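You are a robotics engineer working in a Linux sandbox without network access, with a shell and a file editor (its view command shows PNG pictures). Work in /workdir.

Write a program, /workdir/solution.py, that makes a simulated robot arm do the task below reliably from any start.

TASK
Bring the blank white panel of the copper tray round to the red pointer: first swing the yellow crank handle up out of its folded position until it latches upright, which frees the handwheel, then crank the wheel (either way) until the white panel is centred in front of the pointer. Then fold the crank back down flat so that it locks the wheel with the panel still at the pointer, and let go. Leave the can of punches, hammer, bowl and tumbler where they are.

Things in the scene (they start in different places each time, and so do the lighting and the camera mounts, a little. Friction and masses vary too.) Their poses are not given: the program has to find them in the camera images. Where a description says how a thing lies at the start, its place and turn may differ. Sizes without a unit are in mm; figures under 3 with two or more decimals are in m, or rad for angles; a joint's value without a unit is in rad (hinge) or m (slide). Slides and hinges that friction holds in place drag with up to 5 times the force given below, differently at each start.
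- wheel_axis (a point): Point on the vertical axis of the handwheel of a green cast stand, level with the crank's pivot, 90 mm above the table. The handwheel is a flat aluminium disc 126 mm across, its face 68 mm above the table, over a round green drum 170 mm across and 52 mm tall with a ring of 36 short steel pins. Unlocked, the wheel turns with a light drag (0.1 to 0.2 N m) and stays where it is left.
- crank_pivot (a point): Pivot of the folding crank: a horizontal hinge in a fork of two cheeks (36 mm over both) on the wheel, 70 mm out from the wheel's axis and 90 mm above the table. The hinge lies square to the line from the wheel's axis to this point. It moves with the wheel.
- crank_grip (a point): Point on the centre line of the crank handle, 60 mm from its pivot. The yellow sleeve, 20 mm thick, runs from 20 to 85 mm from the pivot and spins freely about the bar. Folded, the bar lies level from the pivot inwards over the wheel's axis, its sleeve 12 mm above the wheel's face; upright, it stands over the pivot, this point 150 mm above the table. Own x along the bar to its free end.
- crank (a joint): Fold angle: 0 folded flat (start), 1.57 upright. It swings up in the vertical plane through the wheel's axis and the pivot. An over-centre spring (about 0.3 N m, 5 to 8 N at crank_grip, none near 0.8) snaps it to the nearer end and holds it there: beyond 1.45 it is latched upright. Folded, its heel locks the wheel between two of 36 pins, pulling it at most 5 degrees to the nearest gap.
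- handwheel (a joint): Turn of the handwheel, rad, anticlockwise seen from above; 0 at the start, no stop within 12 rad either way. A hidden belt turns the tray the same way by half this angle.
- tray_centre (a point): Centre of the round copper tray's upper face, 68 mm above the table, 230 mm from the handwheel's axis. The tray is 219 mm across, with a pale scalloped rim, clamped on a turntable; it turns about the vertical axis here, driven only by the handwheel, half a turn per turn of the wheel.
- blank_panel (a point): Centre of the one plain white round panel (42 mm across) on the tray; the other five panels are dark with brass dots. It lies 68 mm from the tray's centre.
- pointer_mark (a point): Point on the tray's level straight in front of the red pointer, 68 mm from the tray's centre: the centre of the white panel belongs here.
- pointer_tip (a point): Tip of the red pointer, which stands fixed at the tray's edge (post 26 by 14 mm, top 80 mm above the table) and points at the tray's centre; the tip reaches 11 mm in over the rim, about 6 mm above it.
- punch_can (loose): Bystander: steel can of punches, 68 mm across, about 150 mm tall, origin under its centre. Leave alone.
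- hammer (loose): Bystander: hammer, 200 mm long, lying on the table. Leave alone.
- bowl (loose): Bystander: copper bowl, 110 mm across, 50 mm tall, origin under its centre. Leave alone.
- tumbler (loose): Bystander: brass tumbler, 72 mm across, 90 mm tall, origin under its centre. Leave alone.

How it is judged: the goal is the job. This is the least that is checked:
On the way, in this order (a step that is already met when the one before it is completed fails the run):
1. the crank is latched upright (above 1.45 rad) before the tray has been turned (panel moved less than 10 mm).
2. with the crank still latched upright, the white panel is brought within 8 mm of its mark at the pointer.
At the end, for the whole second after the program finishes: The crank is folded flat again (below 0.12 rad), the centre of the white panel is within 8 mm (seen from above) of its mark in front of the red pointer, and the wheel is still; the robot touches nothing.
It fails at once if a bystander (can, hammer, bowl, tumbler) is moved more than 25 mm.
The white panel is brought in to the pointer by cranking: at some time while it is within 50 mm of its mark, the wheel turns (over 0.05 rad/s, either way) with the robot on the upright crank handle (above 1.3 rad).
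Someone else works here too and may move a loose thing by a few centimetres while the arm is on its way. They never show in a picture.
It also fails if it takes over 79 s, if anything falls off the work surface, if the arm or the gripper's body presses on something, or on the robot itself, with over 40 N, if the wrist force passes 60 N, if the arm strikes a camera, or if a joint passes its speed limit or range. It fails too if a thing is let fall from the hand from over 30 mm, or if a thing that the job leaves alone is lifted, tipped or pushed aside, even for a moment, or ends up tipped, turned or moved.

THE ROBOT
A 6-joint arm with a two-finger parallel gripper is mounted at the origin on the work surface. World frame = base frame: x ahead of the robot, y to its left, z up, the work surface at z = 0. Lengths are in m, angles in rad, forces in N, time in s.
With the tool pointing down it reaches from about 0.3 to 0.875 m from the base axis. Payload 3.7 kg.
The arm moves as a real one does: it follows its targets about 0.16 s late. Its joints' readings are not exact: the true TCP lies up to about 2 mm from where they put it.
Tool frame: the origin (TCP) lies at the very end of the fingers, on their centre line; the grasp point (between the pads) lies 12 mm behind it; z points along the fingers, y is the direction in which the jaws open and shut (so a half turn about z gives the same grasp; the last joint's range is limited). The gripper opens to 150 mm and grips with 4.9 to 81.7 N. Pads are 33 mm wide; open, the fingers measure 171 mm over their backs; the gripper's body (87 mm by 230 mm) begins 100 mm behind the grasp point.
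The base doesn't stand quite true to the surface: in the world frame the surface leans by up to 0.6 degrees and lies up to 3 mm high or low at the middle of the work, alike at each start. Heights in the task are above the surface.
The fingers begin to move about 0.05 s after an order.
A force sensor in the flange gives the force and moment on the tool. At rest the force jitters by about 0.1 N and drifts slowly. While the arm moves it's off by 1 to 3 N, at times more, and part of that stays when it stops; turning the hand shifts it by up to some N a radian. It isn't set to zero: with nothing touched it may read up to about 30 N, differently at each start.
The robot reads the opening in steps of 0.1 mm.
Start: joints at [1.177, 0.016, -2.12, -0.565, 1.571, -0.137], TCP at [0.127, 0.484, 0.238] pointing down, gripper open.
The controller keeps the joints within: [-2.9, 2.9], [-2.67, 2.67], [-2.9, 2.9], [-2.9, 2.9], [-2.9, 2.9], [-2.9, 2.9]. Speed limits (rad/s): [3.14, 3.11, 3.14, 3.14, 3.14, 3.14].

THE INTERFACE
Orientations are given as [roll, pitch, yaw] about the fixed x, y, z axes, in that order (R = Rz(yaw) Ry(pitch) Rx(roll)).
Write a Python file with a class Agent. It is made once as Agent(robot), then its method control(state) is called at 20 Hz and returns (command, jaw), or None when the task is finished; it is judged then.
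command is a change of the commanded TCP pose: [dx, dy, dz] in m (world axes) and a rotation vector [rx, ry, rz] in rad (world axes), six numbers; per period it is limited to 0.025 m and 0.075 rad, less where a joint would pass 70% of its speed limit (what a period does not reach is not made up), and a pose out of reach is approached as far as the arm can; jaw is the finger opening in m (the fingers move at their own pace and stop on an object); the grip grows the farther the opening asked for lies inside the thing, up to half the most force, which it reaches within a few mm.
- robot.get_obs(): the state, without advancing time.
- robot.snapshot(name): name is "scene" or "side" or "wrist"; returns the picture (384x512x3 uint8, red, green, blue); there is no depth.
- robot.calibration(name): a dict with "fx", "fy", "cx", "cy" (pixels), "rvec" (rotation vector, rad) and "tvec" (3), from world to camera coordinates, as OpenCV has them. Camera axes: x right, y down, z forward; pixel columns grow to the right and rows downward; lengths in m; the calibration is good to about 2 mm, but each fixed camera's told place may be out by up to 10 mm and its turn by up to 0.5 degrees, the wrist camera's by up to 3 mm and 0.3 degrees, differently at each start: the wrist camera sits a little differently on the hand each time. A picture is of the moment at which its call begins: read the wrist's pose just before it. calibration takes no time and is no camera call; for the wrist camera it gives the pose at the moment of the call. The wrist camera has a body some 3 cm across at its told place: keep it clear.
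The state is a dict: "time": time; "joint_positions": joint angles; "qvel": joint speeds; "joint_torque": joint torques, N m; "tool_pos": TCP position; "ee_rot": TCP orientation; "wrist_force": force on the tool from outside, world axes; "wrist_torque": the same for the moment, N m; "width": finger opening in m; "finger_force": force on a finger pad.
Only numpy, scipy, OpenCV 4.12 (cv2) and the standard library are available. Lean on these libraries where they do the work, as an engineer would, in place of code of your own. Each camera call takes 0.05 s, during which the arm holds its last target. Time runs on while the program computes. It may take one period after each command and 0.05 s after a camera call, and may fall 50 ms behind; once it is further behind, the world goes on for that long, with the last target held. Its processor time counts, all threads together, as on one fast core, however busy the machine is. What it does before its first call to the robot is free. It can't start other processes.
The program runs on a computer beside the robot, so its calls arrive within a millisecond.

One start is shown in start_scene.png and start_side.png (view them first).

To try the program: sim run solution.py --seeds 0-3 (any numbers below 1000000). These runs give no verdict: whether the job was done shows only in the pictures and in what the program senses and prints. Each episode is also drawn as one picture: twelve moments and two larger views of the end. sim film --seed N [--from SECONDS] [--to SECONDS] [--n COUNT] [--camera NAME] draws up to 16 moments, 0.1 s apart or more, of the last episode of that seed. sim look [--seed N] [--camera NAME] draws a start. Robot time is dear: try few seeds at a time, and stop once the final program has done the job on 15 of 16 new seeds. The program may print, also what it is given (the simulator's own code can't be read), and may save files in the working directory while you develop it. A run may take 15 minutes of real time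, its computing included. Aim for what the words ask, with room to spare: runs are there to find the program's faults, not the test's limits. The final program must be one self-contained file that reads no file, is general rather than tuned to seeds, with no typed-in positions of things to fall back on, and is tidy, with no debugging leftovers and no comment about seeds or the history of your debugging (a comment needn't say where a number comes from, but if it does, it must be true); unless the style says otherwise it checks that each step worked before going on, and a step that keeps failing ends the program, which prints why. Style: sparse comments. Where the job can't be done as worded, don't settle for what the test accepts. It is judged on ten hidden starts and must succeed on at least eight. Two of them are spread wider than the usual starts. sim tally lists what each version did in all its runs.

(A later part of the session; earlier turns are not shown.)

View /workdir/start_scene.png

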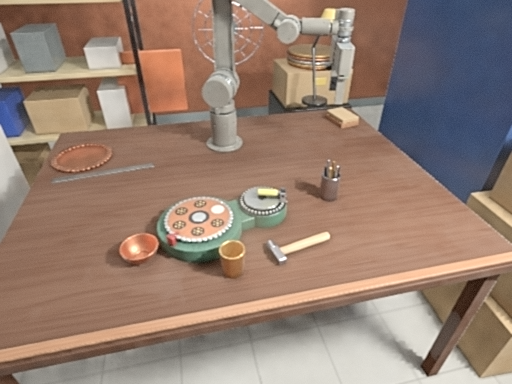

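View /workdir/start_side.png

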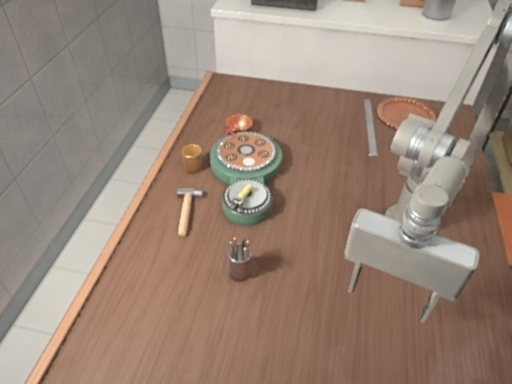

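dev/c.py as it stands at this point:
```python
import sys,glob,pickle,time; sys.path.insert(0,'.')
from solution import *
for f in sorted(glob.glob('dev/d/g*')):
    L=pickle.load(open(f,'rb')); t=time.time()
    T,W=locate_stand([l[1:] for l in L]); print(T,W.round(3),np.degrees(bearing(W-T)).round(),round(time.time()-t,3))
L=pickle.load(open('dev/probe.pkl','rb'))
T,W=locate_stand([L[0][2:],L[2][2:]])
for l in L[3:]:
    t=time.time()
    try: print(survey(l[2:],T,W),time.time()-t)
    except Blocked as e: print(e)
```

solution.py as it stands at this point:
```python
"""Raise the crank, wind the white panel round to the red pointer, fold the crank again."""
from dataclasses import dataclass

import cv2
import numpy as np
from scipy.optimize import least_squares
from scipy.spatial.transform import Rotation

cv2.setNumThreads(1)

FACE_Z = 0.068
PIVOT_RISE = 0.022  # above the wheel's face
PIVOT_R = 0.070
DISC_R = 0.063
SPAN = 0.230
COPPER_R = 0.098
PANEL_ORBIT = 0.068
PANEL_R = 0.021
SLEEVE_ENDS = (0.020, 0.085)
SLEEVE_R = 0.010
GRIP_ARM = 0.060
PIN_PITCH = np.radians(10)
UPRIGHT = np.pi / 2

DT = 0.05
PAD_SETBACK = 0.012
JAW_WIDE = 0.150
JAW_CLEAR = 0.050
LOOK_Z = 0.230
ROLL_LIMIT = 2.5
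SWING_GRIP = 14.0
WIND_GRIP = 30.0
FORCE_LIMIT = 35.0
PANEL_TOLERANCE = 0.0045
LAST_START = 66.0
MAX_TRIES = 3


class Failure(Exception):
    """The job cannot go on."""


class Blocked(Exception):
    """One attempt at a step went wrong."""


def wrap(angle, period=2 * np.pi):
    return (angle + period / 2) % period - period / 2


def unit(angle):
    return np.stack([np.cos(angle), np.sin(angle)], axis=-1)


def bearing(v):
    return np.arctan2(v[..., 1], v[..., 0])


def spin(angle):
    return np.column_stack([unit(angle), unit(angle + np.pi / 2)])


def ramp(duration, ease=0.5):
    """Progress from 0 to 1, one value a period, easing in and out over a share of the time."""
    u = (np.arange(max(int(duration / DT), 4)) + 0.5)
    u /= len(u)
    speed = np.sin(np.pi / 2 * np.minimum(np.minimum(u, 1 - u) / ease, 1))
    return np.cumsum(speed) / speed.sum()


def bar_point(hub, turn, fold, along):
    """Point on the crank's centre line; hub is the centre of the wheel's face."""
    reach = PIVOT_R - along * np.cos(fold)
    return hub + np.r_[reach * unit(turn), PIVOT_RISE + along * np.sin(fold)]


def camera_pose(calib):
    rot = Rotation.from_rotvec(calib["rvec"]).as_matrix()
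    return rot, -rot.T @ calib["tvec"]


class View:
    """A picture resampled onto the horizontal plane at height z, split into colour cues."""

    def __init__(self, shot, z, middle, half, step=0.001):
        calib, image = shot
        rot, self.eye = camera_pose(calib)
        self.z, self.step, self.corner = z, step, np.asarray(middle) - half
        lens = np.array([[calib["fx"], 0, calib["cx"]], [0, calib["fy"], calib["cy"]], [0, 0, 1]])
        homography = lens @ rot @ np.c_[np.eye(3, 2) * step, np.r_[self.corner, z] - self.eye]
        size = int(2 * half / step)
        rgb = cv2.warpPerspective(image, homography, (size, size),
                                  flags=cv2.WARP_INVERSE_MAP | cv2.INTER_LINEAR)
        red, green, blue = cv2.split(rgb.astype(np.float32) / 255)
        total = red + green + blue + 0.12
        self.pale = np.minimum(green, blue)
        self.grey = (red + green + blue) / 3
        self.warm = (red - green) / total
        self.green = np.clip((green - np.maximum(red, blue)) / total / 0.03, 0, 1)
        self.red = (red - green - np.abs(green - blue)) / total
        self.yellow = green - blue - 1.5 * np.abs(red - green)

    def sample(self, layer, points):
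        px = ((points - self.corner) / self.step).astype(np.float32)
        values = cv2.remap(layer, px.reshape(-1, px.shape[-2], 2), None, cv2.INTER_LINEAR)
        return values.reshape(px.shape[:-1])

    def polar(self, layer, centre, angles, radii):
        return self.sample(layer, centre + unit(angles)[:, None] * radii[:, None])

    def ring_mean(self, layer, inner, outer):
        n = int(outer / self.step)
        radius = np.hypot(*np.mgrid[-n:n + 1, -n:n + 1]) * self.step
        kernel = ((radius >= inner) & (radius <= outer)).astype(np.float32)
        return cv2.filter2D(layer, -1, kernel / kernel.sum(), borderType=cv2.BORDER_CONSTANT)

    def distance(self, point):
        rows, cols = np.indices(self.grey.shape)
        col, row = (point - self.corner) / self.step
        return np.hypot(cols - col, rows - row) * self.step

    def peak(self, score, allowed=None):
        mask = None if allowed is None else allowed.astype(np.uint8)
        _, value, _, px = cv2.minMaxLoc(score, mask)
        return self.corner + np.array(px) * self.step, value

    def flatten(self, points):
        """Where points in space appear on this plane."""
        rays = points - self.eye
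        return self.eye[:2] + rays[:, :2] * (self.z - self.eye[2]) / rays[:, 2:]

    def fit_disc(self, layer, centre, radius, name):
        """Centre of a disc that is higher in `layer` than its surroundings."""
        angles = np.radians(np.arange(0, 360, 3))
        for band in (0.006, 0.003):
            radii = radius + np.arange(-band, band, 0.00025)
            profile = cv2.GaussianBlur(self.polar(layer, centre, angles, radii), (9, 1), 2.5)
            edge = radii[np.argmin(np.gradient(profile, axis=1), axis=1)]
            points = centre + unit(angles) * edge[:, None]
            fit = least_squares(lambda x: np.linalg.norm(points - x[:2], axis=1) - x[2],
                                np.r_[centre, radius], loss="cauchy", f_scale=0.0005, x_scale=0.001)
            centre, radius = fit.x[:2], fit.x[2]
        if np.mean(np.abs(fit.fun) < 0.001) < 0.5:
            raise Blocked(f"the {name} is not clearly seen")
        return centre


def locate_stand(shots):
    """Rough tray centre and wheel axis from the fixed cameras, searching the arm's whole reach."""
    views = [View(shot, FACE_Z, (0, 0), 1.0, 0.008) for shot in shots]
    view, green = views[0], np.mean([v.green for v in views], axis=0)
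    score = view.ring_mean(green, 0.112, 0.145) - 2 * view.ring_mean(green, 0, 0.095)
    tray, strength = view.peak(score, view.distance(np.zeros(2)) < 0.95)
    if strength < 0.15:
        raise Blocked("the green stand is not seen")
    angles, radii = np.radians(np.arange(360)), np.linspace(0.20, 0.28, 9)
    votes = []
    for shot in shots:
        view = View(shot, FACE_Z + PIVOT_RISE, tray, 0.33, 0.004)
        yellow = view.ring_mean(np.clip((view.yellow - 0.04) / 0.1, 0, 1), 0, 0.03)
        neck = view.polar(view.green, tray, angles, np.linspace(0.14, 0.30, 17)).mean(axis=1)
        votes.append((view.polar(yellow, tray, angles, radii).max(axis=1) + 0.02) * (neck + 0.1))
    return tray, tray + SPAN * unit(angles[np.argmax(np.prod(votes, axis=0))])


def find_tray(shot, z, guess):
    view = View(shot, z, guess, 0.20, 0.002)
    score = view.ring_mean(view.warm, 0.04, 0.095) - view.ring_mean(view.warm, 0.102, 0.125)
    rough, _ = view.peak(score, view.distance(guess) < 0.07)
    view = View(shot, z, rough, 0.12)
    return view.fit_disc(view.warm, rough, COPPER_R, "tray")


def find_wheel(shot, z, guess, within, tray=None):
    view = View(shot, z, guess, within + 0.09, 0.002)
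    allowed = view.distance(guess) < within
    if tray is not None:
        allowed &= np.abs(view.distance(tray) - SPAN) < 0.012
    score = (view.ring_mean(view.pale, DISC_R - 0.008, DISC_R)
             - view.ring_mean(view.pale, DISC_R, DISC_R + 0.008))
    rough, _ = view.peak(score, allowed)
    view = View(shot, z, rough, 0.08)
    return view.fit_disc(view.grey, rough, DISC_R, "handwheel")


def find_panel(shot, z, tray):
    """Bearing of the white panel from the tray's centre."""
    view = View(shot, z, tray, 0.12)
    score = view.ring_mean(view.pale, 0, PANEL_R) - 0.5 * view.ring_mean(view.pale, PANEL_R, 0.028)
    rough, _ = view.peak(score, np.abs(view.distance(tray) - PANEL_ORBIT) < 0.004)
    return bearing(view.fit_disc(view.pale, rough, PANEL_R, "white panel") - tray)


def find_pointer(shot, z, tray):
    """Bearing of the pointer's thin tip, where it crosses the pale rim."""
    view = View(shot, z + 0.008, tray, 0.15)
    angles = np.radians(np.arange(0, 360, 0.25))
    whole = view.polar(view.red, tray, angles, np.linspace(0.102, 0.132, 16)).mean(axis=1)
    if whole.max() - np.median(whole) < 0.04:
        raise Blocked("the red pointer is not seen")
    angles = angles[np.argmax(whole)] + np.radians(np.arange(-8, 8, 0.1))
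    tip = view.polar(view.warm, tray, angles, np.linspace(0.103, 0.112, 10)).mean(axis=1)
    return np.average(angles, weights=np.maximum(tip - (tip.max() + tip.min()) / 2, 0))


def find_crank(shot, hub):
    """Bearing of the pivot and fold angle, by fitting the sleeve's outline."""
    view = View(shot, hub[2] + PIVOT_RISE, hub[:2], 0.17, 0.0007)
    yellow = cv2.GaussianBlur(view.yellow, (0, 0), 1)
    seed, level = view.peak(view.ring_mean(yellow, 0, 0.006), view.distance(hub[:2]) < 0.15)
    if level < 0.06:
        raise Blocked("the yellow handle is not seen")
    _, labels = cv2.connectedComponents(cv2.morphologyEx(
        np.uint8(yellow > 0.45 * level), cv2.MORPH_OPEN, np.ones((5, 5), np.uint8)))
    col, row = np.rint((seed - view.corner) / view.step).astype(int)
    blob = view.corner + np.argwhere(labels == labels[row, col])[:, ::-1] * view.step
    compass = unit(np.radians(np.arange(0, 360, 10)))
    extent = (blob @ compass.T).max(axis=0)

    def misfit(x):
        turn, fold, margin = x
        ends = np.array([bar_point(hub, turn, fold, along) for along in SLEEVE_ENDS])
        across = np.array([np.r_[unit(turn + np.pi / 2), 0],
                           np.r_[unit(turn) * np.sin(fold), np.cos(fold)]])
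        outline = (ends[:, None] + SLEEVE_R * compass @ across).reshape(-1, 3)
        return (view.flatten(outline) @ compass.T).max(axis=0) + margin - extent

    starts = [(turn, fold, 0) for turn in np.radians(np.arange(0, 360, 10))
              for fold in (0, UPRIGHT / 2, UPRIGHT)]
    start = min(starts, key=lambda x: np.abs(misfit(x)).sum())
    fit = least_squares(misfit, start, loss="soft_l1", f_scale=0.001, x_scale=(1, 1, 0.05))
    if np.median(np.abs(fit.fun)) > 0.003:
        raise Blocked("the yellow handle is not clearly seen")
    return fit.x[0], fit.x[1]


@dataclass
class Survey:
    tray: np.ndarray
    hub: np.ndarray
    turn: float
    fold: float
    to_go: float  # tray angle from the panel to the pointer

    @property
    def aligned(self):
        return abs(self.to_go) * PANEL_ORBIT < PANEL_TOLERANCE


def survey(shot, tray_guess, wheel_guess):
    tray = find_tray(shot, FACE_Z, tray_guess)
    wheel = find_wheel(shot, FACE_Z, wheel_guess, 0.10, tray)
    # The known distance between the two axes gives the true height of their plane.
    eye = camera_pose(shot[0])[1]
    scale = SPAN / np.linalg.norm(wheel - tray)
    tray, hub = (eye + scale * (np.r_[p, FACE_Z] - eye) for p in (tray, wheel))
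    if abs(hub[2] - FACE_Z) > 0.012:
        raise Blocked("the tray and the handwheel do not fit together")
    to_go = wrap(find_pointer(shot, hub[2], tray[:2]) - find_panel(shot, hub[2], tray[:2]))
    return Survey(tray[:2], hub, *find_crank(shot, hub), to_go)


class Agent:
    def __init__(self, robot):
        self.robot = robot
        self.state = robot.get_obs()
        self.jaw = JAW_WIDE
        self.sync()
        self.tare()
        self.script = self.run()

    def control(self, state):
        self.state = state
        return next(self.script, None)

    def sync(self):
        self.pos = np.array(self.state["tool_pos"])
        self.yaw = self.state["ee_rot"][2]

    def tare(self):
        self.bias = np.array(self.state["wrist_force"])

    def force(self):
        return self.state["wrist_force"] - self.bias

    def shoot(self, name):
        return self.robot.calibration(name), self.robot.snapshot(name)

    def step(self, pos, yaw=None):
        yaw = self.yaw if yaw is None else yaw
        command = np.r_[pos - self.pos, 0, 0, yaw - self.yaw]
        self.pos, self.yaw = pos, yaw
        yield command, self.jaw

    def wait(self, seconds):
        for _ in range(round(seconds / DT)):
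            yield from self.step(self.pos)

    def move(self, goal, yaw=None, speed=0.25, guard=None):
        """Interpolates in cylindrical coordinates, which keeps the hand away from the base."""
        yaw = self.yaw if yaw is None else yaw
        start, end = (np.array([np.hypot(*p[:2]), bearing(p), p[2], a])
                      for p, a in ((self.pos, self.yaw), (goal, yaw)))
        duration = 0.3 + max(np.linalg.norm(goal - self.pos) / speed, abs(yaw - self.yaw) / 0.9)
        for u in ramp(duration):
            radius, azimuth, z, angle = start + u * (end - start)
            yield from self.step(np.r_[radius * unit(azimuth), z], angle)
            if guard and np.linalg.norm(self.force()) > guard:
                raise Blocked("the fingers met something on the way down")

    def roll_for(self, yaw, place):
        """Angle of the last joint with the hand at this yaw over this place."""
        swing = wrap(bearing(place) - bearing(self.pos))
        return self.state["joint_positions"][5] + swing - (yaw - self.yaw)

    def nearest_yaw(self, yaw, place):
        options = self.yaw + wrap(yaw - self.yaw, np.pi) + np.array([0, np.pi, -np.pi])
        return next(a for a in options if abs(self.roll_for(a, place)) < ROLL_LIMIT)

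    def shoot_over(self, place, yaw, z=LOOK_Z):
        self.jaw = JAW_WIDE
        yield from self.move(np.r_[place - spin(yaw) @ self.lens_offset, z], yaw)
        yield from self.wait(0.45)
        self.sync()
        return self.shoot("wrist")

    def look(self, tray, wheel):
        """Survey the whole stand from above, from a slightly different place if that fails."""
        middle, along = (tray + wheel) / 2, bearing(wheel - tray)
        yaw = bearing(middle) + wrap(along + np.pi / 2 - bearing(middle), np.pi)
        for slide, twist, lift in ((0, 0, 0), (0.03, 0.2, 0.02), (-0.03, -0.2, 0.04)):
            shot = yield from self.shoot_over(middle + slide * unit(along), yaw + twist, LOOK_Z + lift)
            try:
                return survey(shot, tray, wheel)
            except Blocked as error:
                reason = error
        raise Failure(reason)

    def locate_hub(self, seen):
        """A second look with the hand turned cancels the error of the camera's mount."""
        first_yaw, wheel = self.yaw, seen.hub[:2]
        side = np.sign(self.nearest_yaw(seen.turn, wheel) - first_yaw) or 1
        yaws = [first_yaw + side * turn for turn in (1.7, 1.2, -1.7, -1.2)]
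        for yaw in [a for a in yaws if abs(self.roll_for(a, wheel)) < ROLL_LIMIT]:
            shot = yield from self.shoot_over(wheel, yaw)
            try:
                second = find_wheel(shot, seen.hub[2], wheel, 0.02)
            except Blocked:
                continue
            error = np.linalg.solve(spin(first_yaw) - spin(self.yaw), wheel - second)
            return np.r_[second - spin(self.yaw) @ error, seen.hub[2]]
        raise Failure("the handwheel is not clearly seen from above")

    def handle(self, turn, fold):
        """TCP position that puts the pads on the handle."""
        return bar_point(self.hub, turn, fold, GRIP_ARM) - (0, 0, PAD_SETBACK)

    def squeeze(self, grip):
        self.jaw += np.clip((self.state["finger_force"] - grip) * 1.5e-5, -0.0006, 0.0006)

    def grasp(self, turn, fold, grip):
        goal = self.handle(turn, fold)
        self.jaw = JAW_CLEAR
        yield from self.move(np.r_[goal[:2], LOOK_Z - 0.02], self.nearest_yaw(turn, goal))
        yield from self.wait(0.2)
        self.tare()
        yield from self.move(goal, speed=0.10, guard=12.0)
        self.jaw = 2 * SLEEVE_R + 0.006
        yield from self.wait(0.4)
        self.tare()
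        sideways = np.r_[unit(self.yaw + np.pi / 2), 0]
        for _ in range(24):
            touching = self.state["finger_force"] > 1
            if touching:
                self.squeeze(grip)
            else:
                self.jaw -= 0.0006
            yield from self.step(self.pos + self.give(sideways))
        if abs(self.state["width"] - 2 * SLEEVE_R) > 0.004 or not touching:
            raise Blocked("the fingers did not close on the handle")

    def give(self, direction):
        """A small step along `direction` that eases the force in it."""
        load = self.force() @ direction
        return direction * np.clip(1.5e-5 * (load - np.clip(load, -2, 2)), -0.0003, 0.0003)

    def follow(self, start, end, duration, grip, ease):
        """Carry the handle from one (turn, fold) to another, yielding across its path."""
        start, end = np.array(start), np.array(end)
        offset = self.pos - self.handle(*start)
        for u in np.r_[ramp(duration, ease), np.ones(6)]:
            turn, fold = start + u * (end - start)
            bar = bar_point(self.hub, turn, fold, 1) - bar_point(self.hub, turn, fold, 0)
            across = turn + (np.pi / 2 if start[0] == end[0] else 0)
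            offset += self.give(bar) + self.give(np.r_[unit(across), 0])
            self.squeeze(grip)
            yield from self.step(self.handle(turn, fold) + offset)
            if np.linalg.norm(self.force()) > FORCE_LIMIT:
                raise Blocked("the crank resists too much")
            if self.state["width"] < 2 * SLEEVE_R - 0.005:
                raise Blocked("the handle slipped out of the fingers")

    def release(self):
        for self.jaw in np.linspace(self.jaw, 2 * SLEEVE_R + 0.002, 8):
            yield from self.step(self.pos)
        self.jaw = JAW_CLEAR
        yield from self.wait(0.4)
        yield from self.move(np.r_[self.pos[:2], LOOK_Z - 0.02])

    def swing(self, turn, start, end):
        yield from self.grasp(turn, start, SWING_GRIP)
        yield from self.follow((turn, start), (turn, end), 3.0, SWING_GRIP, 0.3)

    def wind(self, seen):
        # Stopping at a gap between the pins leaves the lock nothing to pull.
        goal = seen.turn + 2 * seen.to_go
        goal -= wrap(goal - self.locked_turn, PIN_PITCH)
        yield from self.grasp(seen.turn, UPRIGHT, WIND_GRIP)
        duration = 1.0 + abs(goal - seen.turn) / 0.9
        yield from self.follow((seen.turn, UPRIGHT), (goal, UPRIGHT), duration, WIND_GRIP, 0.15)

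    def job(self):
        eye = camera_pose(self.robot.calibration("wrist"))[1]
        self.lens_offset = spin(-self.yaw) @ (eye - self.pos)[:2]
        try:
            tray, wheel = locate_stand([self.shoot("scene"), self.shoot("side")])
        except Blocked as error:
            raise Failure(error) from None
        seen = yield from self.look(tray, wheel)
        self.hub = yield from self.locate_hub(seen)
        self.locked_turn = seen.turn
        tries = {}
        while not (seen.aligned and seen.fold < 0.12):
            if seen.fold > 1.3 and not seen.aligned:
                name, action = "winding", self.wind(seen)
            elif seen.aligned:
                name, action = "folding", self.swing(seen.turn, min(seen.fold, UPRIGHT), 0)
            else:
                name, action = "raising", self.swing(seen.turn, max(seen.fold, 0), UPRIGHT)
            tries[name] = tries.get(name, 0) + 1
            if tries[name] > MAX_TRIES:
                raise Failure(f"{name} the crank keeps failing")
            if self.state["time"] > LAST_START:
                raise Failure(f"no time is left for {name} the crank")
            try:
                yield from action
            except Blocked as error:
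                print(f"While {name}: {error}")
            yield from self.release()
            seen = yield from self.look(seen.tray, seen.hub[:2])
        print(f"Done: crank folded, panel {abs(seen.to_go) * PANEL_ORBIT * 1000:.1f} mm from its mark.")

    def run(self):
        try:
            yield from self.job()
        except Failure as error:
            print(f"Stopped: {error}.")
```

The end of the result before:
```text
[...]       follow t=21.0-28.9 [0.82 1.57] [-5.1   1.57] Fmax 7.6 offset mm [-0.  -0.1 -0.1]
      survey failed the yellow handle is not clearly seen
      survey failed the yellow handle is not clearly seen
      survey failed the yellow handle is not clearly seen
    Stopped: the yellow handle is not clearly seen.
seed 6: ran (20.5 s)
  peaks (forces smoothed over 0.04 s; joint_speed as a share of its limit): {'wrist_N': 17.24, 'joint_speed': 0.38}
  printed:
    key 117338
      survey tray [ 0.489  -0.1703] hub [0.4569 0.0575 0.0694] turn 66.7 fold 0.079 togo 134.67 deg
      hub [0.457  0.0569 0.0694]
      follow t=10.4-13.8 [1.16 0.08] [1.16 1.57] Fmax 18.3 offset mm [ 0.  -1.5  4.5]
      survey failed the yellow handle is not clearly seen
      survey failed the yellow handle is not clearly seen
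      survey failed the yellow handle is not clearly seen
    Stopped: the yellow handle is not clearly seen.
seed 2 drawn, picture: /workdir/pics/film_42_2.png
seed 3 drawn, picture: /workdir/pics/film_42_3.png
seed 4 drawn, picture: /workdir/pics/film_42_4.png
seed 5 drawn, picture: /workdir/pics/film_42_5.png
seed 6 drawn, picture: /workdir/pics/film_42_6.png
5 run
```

```bash
cd /workdir; cat > dev/v.py <<'E'
import sys,glob,pickle; sys.path.insert(0,'.')
from solution import *
H={154298:[0.5535,0.1217,0.0664],118163:[0.5577,0.1408,0.0684],111736:[0.5634,0.2139,0.0645],116874:[0.503,0.0628,0.0662],117338:[0.4569,0.0575,0.0694],132838:[0.4233,0.2588,0.0677]}
cols=[]
for k,h in H.items():
    log,shots=pickle.load(open(f'dev/d/r{k}.pkl','rb')); col=[]
    for i in (2,5 if k==116874 else 4):
        c,im=shots[i][2]; rot,eye=camera_pose(c); p=rot@(np.array(h)-eye); u,v=int(p[0]/p[2]*c['fx']+c['cx']),int(p[1]/p[2]*c['fy']+c['cy'])
        cr=cv2.resize(im[max(v-95,0):max(v-95,0)+160,u-110:u+50],None,fx=2,fy=2,interpolation=cv2.INTER_CUBIC)
        r,g,b=cv2.split(cr.astype(np.float32)/255); y=g-b-1.5*abs(r-g)
        col+=[cr[...,::-1],cv2.cvtColor(np.uint8(np.clip(y*700,0,255)),cv2.COLOR_GRAY2BGR)]
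    cols.append(np.vstack(col))
cv2.imwrite('m.png',np.hstack(cols))
E
python3 dev/v.py
```

View /workdir/m.png

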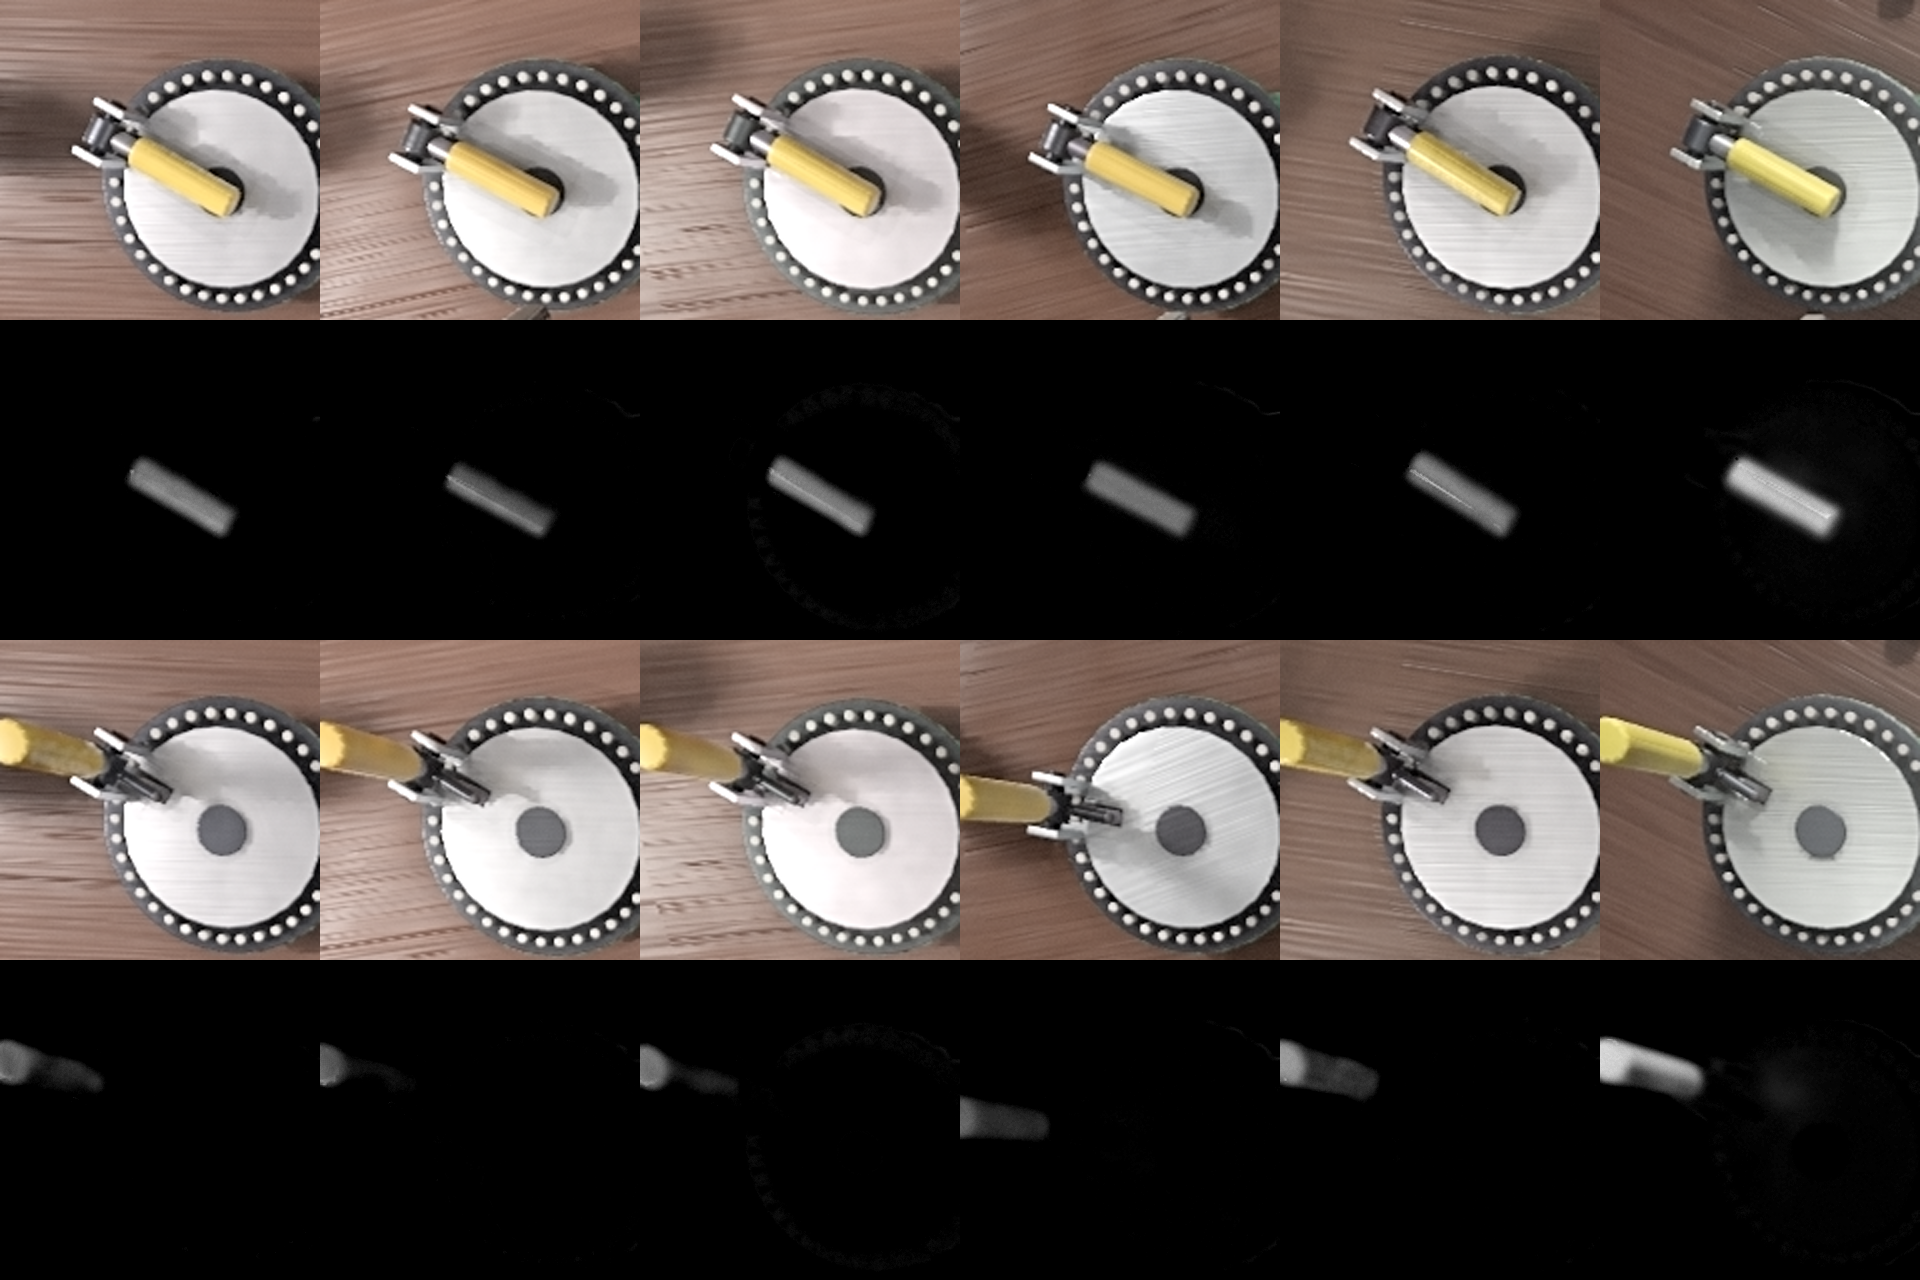

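```bash
cd /workdir; python3 - <<'E'
s=open('solution.py').read()
s=s.replace("self.yellow = green - blue - 1.5 * np.abs(red - green)","self.yellow = (green - blue - 0.5 * np.abs(red - green)) / total")
s=s.replace("np.clip((view.yellow - 0.04) / 0.1, 0, 1)","np.clip((view.yellow - 0.05) / 0.05, 0, 1)")
a=s.index("def find_crank"); b=s.index("@dataclass")
s=s[:a]+'''def find_crank(shot, hub):
    """Bearing of the pivot and fold angle, by fitting the sleeve's outline."""
    view = View(shot, hub[2] + PIVOT_RISE, hub[:2], 0.17, 0.0007)
    yellow = cv2.GaussianBlur(view.yellow, (0, 0), 1)
    compass = unit(np.radians(np.arange(0, 360, 10)))

    def outline(turn, fold):
        ends = np.array([bar_point(hub, turn, fold, along) for along in SLEEVE_ENDS])
        across = np.array([[-np.sin(turn), np.cos(turn), 0],
                           [np.cos(turn) * np.sin(fold), np.sin(turn) * np.sin(fold), np.cos(fold)]])
        return view.flatten((ends[:, None] + SLEEVE_R * compass @ across).reshape(-1, 3))

    poses = [(turn, fold) for turn in np.radians(np.arange(0, 360, 4))
             for fold in np.linspace(0, UPRIGHT, 7)]
    outlines = np.array([outline(*pose) for pose in poses])
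    middles = outlines.mean(axis=1, keepdims=True)
    levels = view.sample(yellow, middles + 0.75 * (outlines - middles)).mean(axis=1)
    best = np.argmax(levels)
    if levels[best] < 0.06:
        raise Blocked("the yellow handle is not seen")
    hull = cv2.convexHull(np.rint((outlines[best] - view.corner) / view.step).astype(np.int32))
    near = cv2.fillConvexPoly(np.zeros(yellow.shape, np.uint8), hull, 1)
    level = np.median(yellow[near > 0])
    near = cv2.dilate(near, np.ones((21, 21), np.uint8))
    mask = cv2.morphologyEx(near * (yellow > 0.5 * level), cv2.MORPH_OPEN, np.ones((7, 7), np.uint8))
    if not mask.any():
        raise Blocked("the yellow handle is not seen")
    blob = view.corner + np.argwhere(mask)[:, ::-1] * view.step
    extent = (blob @ compass.T).max(axis=0)

    def fit(pose_of, start):
        return least_squares(lambda x: (outline(*pose_of(x)) @ compass.T).max(axis=0) + x[-1] - extent,
                             [*start, 0], loss="soft_l1", f_scale=0.001, x_scale="jac")

    free = fit(lambda x: x[:2], poses[best])
    if np.median(np.abs(free.fun)) > 0.003:
        raise Blocked("the yellow handle is not clearly seen")
    turn, fold = free.x[:2]
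    print('   free',np.degrees(turn).round(1),fold.round(3),(free.x[2]*1e3).round(1),'res %.2f level %.2f'%(np.median(np.abs(free.fun))*1e3,level))
    # The spring holds the crank against either stop, which sharpens the bearing.
    for stop in (0, UPRIGHT):
        if abs(fold - stop) < STOP_MARGIN:
            return fit(lambda x: (x[0], stop), [turn]).x[0], stop
    return turn, np.clip(fold, 0, UPRIGHT)


'''+s[b:]
s=s.replace("UPRIGHT = np.pi / 2\n","UPRIGHT = np.pi / 2\nSTOP_MARGIN = 0.12\n")
open('solution.py','w').write(s)
E
cat > dev/s.py <<'E'
import sys,glob,pickle,time; sys.path.insert(0,'.')
from solution import *
for f in sorted(glob.glob('dev/d/r*')):
    log,shots=pickle.load(open(f,'rb')); T,W=locate_stand([shots[0][2],shots[1][2]]); print(f,T,W.round(3))
    for i,(n,t,sh) in enumerate(shots):
        if i<2 or i==3: continue
        t0=time.time()
        try:
            s=survey(sh,T,W); print('  t%.0f'%t,s.tray.round(4),s.hub.round(4),'turn %.1f fold %.3f togo %.2f  inv %.1f  ptr %.2f cpu %.2f'%(np.degrees(s.turn),s.fold,np.degrees(s.to_go),np.degrees(wrap(s.turn+2*s.to_go)),np.degrees(find_pointer(sh,s.hub[2],s.tray)),time.time()-t0))
        except Blocked as e: print('  FAIL',e)
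E
python3 dev/s.py; python3 dev/c.py | head -12
```

```text
dev/d/r111736.pkl [ 0.536 -0.008] [0.56  0.221]
   free 53.4 0.103 -1.7 res 0.48 level 0.11
  t3 [ 0.5445 -0.0153] [0.5634 0.2139 0.0645] turn 53.7 fold 0.000 togo 90.06  inv -126.2  ptr 226.34 cpu 0.08
   free 53.4 1.606 -2.0 res 0.41 level 0.08
  t16 [ 0.5444 -0.0153] [0.5634 0.2139 0.0646] turn 53.9 fold 1.571 togo 90.76  inv -124.6  ptr 226.92 cpu 0.07
   free 53.2 1.6 -1.3 res 0.59 level 0.07
  t17 [ 0.5443 -0.0151] [0.5632 0.2142 0.0645] turn 53.6 fold 1.571 togo 92.62  inv -121.1  ptr 228.88 cpu 0.07
   free 53.6 1.603 -2.0 res 0.59 level 0.08
  t19 [ 0.5447 -0.0155] [0.5635 0.2137 0.0651] turn 54.0 fold 1.571 togo 91.45  inv -123.1  ptr 227.45 cpu 0.07
dev/d/r116874.pkl [ 0.456 -0.16 ] [0.516 0.062]
   free 47.4 0.053 -1.7 res 0.49 level 0.11
  t3 [ 0.4597 -0.1631] [0.503  0.0628 0.0662] turn 47.6 fold 0.000 togo -172.27  inv 63.0  ptr 204.87 cpu 0.07
   free 47.3 1.602 -1.4 res 0.50 level 0.09
  t17 [ 0.4597 -0.1629] [0.503  0.063  0.0662] turn 47.5 fold 1.571 togo -169.52  inv 68.5  ptr 206.92 cpu 0.07
   free 67.6 1.608 -1.4 res 0.60 level 0.09
  t32 [ 0.4597 -0.1629] [0.503  0.063  0.0663] turn 67.4 fold 1.571 togo -0.04  inv 67.3  ptr 206.79 cpu 0.07
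   free 67.8 1.61 -1.2 res 0.66 level 0.08
  t33 [ 0.4598 -0.1623] [0.503  0.0636 0.0661] turn 67.6 fold 1.571 togo 8.84  inv 85.3  ptr 215.66 cpu 0.07
   free 67.8 1.609 -1.1 res 0.83 level 0.08
  t34 [ 0.4597 -0.1636] [0.5031 0.0623 0.0663] turn 67.4 fold 1.571 togo -0.72  inv 66.0  ptr 206.02 cpu 0.07
dev/d/r117338.pkl [ 0.496 -0.168] [0.468 0.06 ]
   free 65.6 0.044 -1.0 res 0.88 level 0.10
  t3 [ 0.489  -0.1703] [0.4569 0.0575 0.0694] turn 65.8 fold 0.000 togo 134.68  inv -24.8  ptr 257.50 cpu 0.07
   free 65.9 1.606 -1.4 res 0.73 level 0.10
  t17 [ 0.489  -0.1703] [0.4569 0.0575 0.0693] turn 66.2 fold 1.571 togo 135.26  inv -23.3  ptr 257.56 cpu 0.07
   free 65.9 1.609 -1.5 res 0.57 level 0.09
  t18 [ 0.489  -0.1702] [0.4569 0.0575 0.0692] turn 66.2 fold 1.571 togo 134.93  inv -24.0  ptr 257.28 cpu 0.07
   free 65.7 1.605 -0.9 res 0.85 level 0.10
  t19 [ 0.4892 -0.1704] [0.4571 0.0574 0.0697] turn 66.1 fold 1.571 togo 135.37  inv -23.2  ptr 257.56 cpu 0.07
dev/d/r118163.pkl [ 0.536 -0.088] [0.58  0.138]
   free 49.3 0.028 -1.3 res 1.14 level 0.10
  t3 [ 0.5271 -0.0872] [0.5577 0.1408 0.0684] turn 49.5 fold 0.000 togo 108.29  inv -93.9  ptr 222.87 cpu 0.07
   free 50.4 1.605 -2.0 res 0.53 level 0.08
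  t17 [ 0.527  -0.0871] [0.5576 0.1408 0.0683] turn 50.9 fold 1.571 togo 107.31  inv -94.5  ptr 221.52 cpu 0.07
   free 50.3 1.604 -1.4 res 0.50 level 0.07
  t18 [ 0.5268 -0.087 ] [0.5573 0.141  0.0679] turn 50.9 fold 1.571 togo 109.87  inv -89.3  ptr 224.19 cpu 0.07
   free 50.4 1.603 -1.4 res 0.62 level 0.08
  t19 [ 0.5274 -0.0872] [0.5579 0.1407 0.0686] turn 50.9 fold 1.571 togo 108.11  inv -92.9  ptr 222.26 cpu 0.08
dev/d/r132838.pkl [0.536 0.056] [0.439 0.264]
   free 85.2 0.017 0.3 res 0.77 level 0.12
  t3 [0.5283 0.0542] [0.4234 0.2589 0.0676] turn 85.2 fold 0.000 togo 163.52  inv 52.3  ptr 287.19 cpu 0.08
   free 83.6 1.59 -0.7 res 0.85 level 0.12
  t16 [0.5281 0.0541] [0.4233 0.2588 0.0676] turn 83.7 fold 1.571 togo 164.46  inv 52.6  ptr 287.08 cpu 0.08
   free 55.1 1.588 -0.3 res 0.55 level 0.12
  t31 [0.5281 0.0541] [0.4233 0.2588 0.0677] turn 55.0 fold 1.571 togo -1.97  inv 51.1  ptr 287.31 cpu 0.08
   free 53.9 -0.003 -0.0 res 1.05 level 0.13
  t42 [0.5281 0.0541] [0.4233 0.2588 0.0676] turn 53.8 fold 0.000 togo -2.16  inv 49.5  ptr 287.23 cpu 0.08
dev/d/r154298.pkl [ 0.568 -0.096] [0.564 0.134]
   free 59.9 0.107 -1.8 res 0.60 level 0.11
  t3 [ 0.5624 -0.1081] [0.5535 0.1217 0.0664] turn 60.9 fold 0.000 togo 157.97  inv 16.9  ptr 219.11 cpu 0.08
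   free 59.9 1.601 -1.4 res 0.50 level 0.08
  t17 [ 0.5624 -0.1082] [0.5536 0.1217 0.0663] turn 60.3 fold 1.571 togo 158.83  inv 18.0  ptr 219.22 cpu 0.08
   free 60.0 1.606 -1.5 res 0.69 level 0.08
  t18 [ 0.5625 -0.1084] [0.5537 0.1214 0.0664] turn 60.6 fold 1.571 togo -140.36  inv 139.8  ptr 280.08 cpu 0.08
   free 59.6 1.602 -1.6 res 0.67 level 0.08
  t19 [ 0.5626 -0.108 ] [0.5538 0.1218 0.0665] turn 60.0 fold 1.571 togo 159.28  inv 18.6  ptr 219.76 cpu 0.08
[ 0.44  -0.064] [0.562 0.131] 58.0 0.021
[ 0.576 -0.08 ] [0.548 0.148] 97.0 0.019
[ 0.512 -0.096] [0.552 0.131] 80.0 0.018
[0.536 0.056] [0.439 0.264] 115.0 0.017
[ 0.568 -0.096] [0.564 0.134] 91.0 0.019
[ 0.536 -0.088] [0.58  0.138] 79.0 0.017
[ 0.448 -0.192] [0.542 0.018] 66.0 0.019
[ 0.512 -0.048] [0.575 0.173] 74.0 0.018
[ 0.536 -0.008] [0.56  0.221] 84.0 0.017
[ 0.544 -0.048] [0.54  0.182] 91.0 0.018
[ 0.456 -0.16 ] [0.516 0.062] 75.0 0.017
[ 0.496 -0.168] [0.468 0.06 ] 97.0 0.018
```

```bash
cd /workdir; cat > dev/v.py <<'E'
import sys,glob,pickle; sys.path.insert(0,'.')
from solution import *
P={154298:([0.5624,-0.1081],219),118163:([0.5271,-0.0872],222),111736:([0.5445,-0.0153],227),116874:([0.4597,-0.1631],206),117338:([0.489,-0.1703],257),132838:([0.5283,0.0542],287)}
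cols=[]
for k,(T,a) in P.items():
    log,shots=pickle.load(open(f'dev/d/r{k}.pkl','rb')); col=[]
    for i in (2,5):
        c,im=shots[i][2]; rot,eye=camera_pose(c); p=rot@(np.r_[T+.115*unit(np.radians(a)),.075]-eye); u,v=int(p[0]/p[2]*c['fx']+c['cx']),int(p[1]/p[2]*c['fy']+c['cy'])
        cr=cv2.resize(im[v-32:v+32,u-32:u+32],None,fx=5,fy=5,interpolation=cv2.INTER_CUBIC)
        r,g,b=cv2.split(cr.astype(np.float32)/255); y=(r-g-abs(g-b))/(r+g+b+.12)
        col+=[cr[...,::-1],cv2.cvtColor(np.uint8(np.clip(y*900+60,0,255)),cv2.COLOR_GRAY2BGR)]
    cols.append(np.vstack(col))
cv2.imwrite('m.png',np.hstack(cols))
E
python3 dev/v.py
```

View /workdir/m.png

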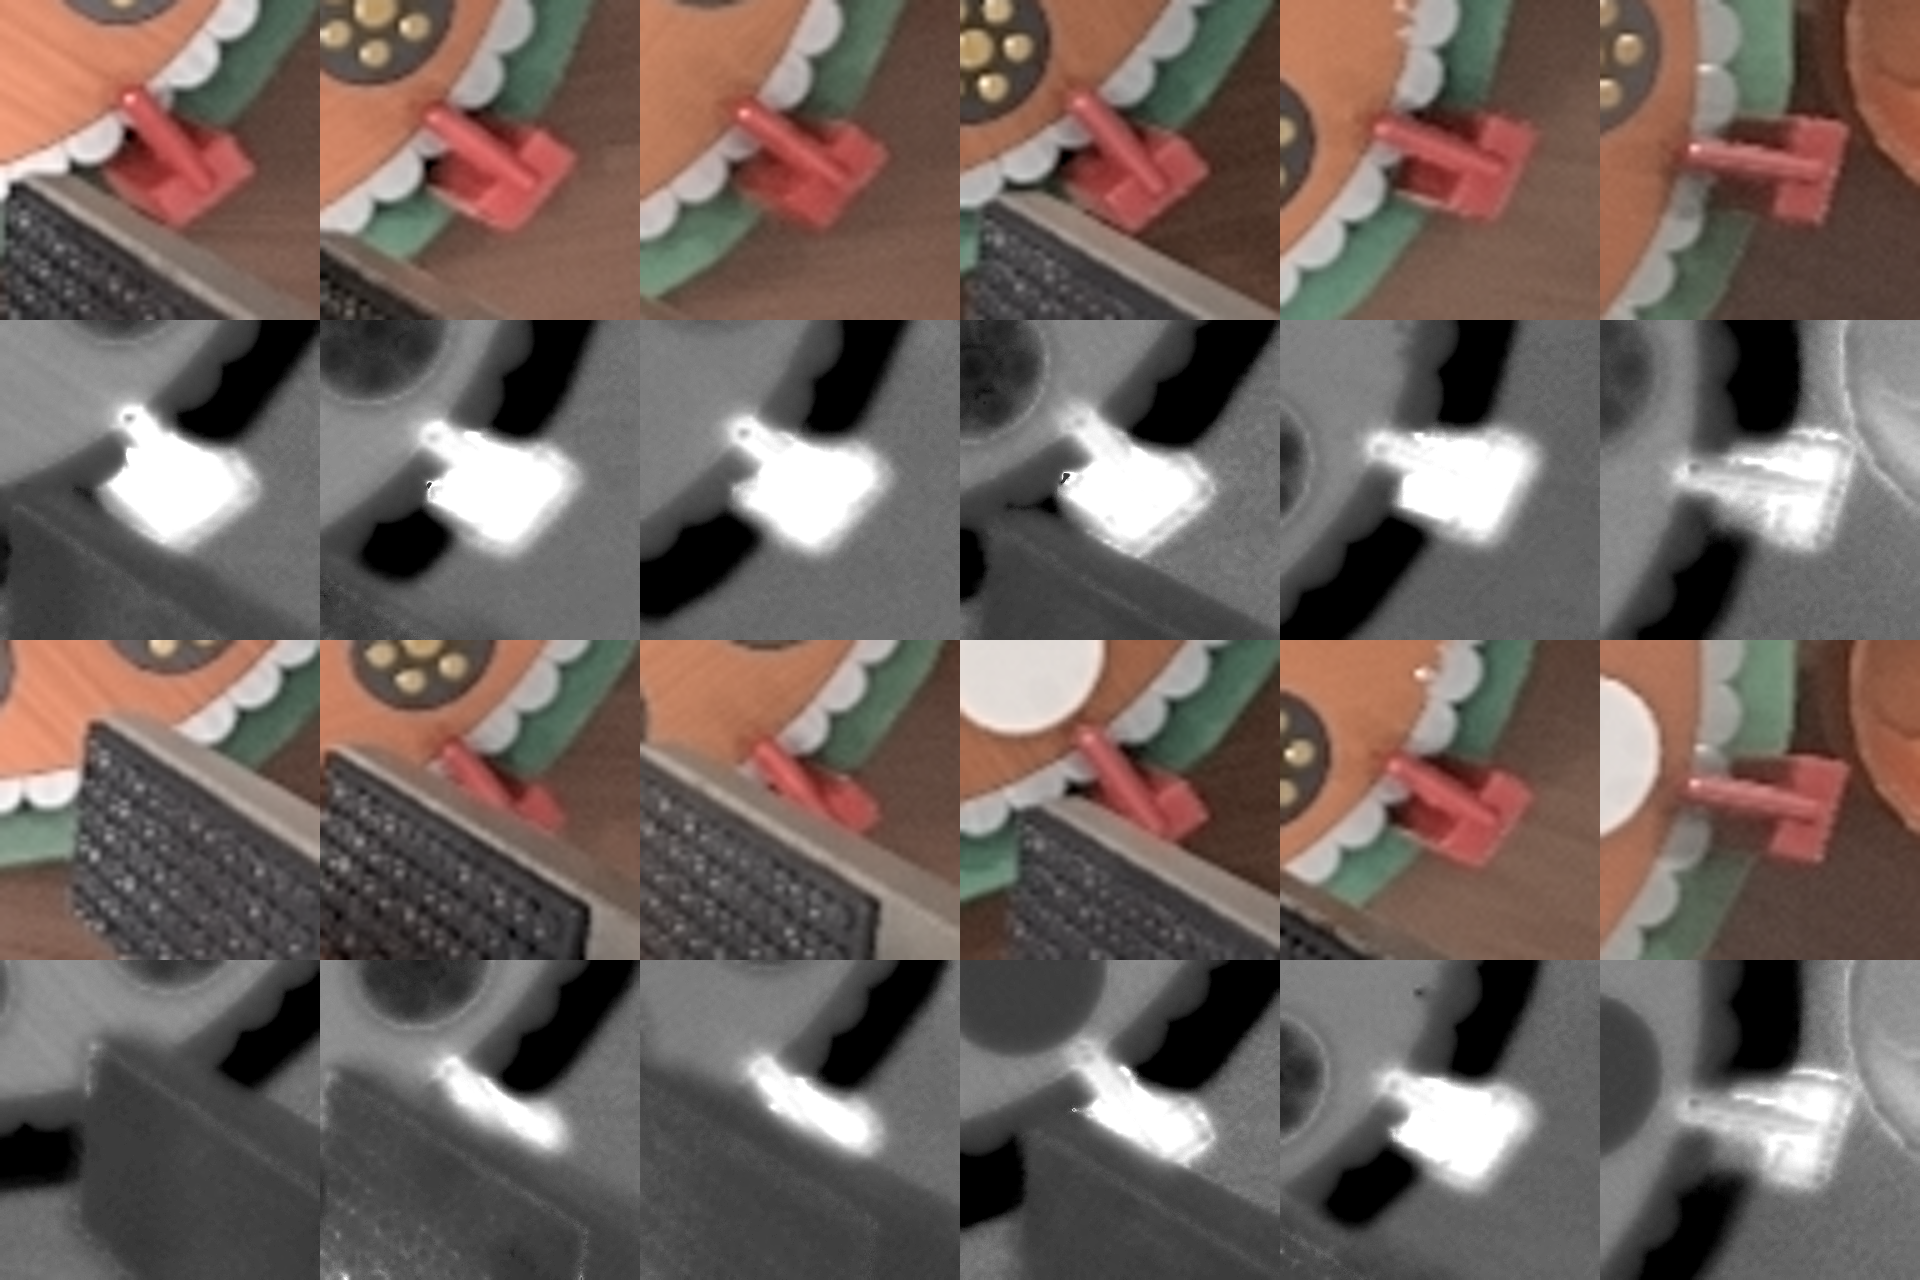

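```bash
cd /workdir; cat > dev/y.py <<'E'
import sys,glob,pickle,io,contextlib
src=open('solution.py').read()
for e in ["(green - blue - 0.5 * np.abs(red - green)) / total","(green - blue) / total","(green - blue)/1.7","(green - blue - 0.3 * np.abs(red - green))/1.7","(green - blue - 0.3 * np.abs(red - green))/np.sqrt(total*1.7)"]:
    import types; m=types.ModuleType('m'); sys.modules['m']=m
    exec(src.replace("(green - blue - 0.5 * np.abs(red - green)) / total",e),m.__dict__); print(e)
    for f in sorted(glob.glob('dev/d/r*')):
        log,shots=pickle.load(open(f,'rb')); T,W=m.locate_stand([shots[0][2],shots[1][2]])
        b=io.StringIO()
        with contextlib.redirect_stdout(b):
            for i in (2,4,-1):
                try: print('%.1f |'%m.np.degrees(m.survey(shots[i][2],T,W).turn))
                except m.Blocked: print('FAIL')
        print(' '.join(b.getvalue().split()))
E
python3 dev/y.py
```

```text
(green - blue - 0.5 * np.abs(red - green)) / total
free 53.4 0.103 -1.7 res 0.48 level 0.11 53.7 | free 53.4 1.606 -2.0 res 0.41 level 0.08 53.9 | free 53.6 1.603 -2.0 res 0.59 level 0.08 54.0 |
free 47.4 0.053 -1.7 res 0.49 level 0.11 47.6 | free 47.3 1.602 -1.4 res 0.50 level 0.09 47.5 | free 67.8 1.609 -1.1 res 0.83 level 0.08 67.4 |
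free 65.6 0.044 -1.0 res 0.88 level 0.10 65.8 | free 65.9 1.606 -1.4 res 0.73 level 0.10 66.2 | free 65.7 1.605 -0.9 res 0.85 level 0.10 66.1 |
free 49.3 0.028 -1.3 res 1.14 level 0.10 49.5 | free 50.4 1.605 -2.0 res 0.53 level 0.08 50.9 | free 50.4 1.603 -1.4 res 0.62 level 0.08 50.9 |
free 85.2 0.017 0.3 res 0.77 level 0.12 85.2 | free 83.6 1.59 -0.7 res 0.85 level 0.12 83.7 | free 53.9 -0.003 -0.0 res 1.05 level 0.13 53.8 |
free 59.9 0.107 -1.8 res 0.60 level 0.11 60.9 | free 59.9 1.601 -1.4 res 0.50 level 0.08 60.3 | free 59.6 1.602 -1.6 res 0.67 level 0.08 60.0 |
(green - blue) / total
FAIL FAIL FAIL
FAIL FAIL FAIL
free 65.5 0.048 -0.8 res 1.05 level 0.12 65.7 | free 65.6 1.606 -0.3 res 0.89 level 0.12 65.9 | free 65.6 1.605 0.3 res 0.99 level 0.12 65.9 |
FAIL FAIL FAIL
FAIL FAIL FAIL
FAIL FAIL FAIL
(green - blue)/1.7
FAIL FAIL FAIL
free 47.3 0.072 -2.3 res 0.32 level 0.18 47.5 | free 46.8 1.595 -1.4 res 0.61 level 0.11 46.9 | free 67.5 1.606 -1.5 res 0.59 level 0.11 67.5 |
free 66.2 0.061 -2.0 res 0.41 level 0.15 66.3 | free 65.9 1.601 -1.2 res 0.60 level 0.11 66.0 | free 65.9 1.602 -0.8 res 0.68 level 0.11 66.1 |
free 50.2 0.074 -2.3 res 0.39 level 0.17 51.1 | free 50.3 1.6 -1.5 res 0.52 level 0.11 50.6 | free 50.3 1.6 -1.2 res 0.49 level 0.11 50.7 |
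FAIL FAIL FAIL
free 60.5 0.09 -2.3 res 0.33 level 0.18 61.4 | free 59.6 1.599 -1.5 res 0.58 level 0.10 60.0 | free 59.5 1.599 -1.5 res 0.59 level 0.11 59.9 |
(green - blue - 0.3 * np.abs(red - green))/1.7
free 54.1 0.091 -2.4 res 0.48 level 0.16 54.2 | free 53.8 1.6 -1.7 res 0.36 level 0.09 54.2 | free 53.9 1.599 -1.6 res 0.46 level 0.09 54.2 |
free 47.3 0.071 -2.3 res 0.32 level 0.16 47.5 | free 46.8 1.594 -1.7 res 0.46 level 0.10 47.0 | free 67.4 1.603 -1.7 res 0.51 level 0.10 67.4 |
free 66.5 0.071 -2.2 res 0.42 level 0.14 66.7 | free 65.9 1.599 -1.4 res 0.59 level 0.10 66.0 | free 65.9 1.6 -1.1 res 0.60 level 0.10 66.1 |
free 50.4 0.072 -2.3 res 0.33 level 0.15 51.2 | free 50.3 1.599 -1.7 res 0.46 level 0.09 50.7 | free 50.4 1.599 -1.5 res 0.46 level 0.09 50.7 |
free 85.2 0.019 -1.6 res 0.46 level 0.18 85.3 | free 83.6 1.591 -1.6 res 0.68 level 0.14 83.7 | free 54.5 0.007 -1.8 res 0.65 level 0.19 54.6 |
free 60.4 0.09 -2.3 res 0.34 level 0.16 61.3 | free 59.7 1.598 -1.6 res 0.53 level 0.09 60.0 | free 59.4 1.598 -1.7 res 0.52 level 0.10 59.8 |
(green - blue - 0.3 * np.abs(red - green))/np.sqrt(total*1.7)
FAIL FAIL FAIL
free 47.3 0.066 -2.1 res 0.35 level 0.14 47.4 | free 47.1 1.599 -1.5 res 0.52 level 0.10 47.3 | free 67.6 1.613 -1.5 res 0.62 level 0.10 67.4 |
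free 65.6 0.064 -1.7 res 0.59 level 0.12 65.7 | free 65.9 1.603 -1.2 res 0.70 level 0.10 66.1 | free 65.9 1.605 -0.9 res 0.81 level 0.10 66.2 |
free 49.7 0.072 -2.1 res 0.48 level 0.13 50.6 | free 50.3 1.601 -1.7 res 0.50 level 0.09 50.7 | free 50.4 1.603 -1.4 res 0.55 level 0.09 50.9 |
free 85.1 0.033 -0.8 res 0.50 level 0.15 85.3 | free 83.6 1.592 -1.0 res 0.89 level 0.13 83.7 | free 54.0 0.015 -1.1 res 0.86 level 0.16 54.0 |
free 60.0 0.093 -2.1 res 0.40 level 0.14 60.9 | free 59.8 1.601 -1.5 res 0.54 level 0.09 60.2 | free 59.5 1.601 -1.6 res 0.53 level 0.10 60.0 |
```

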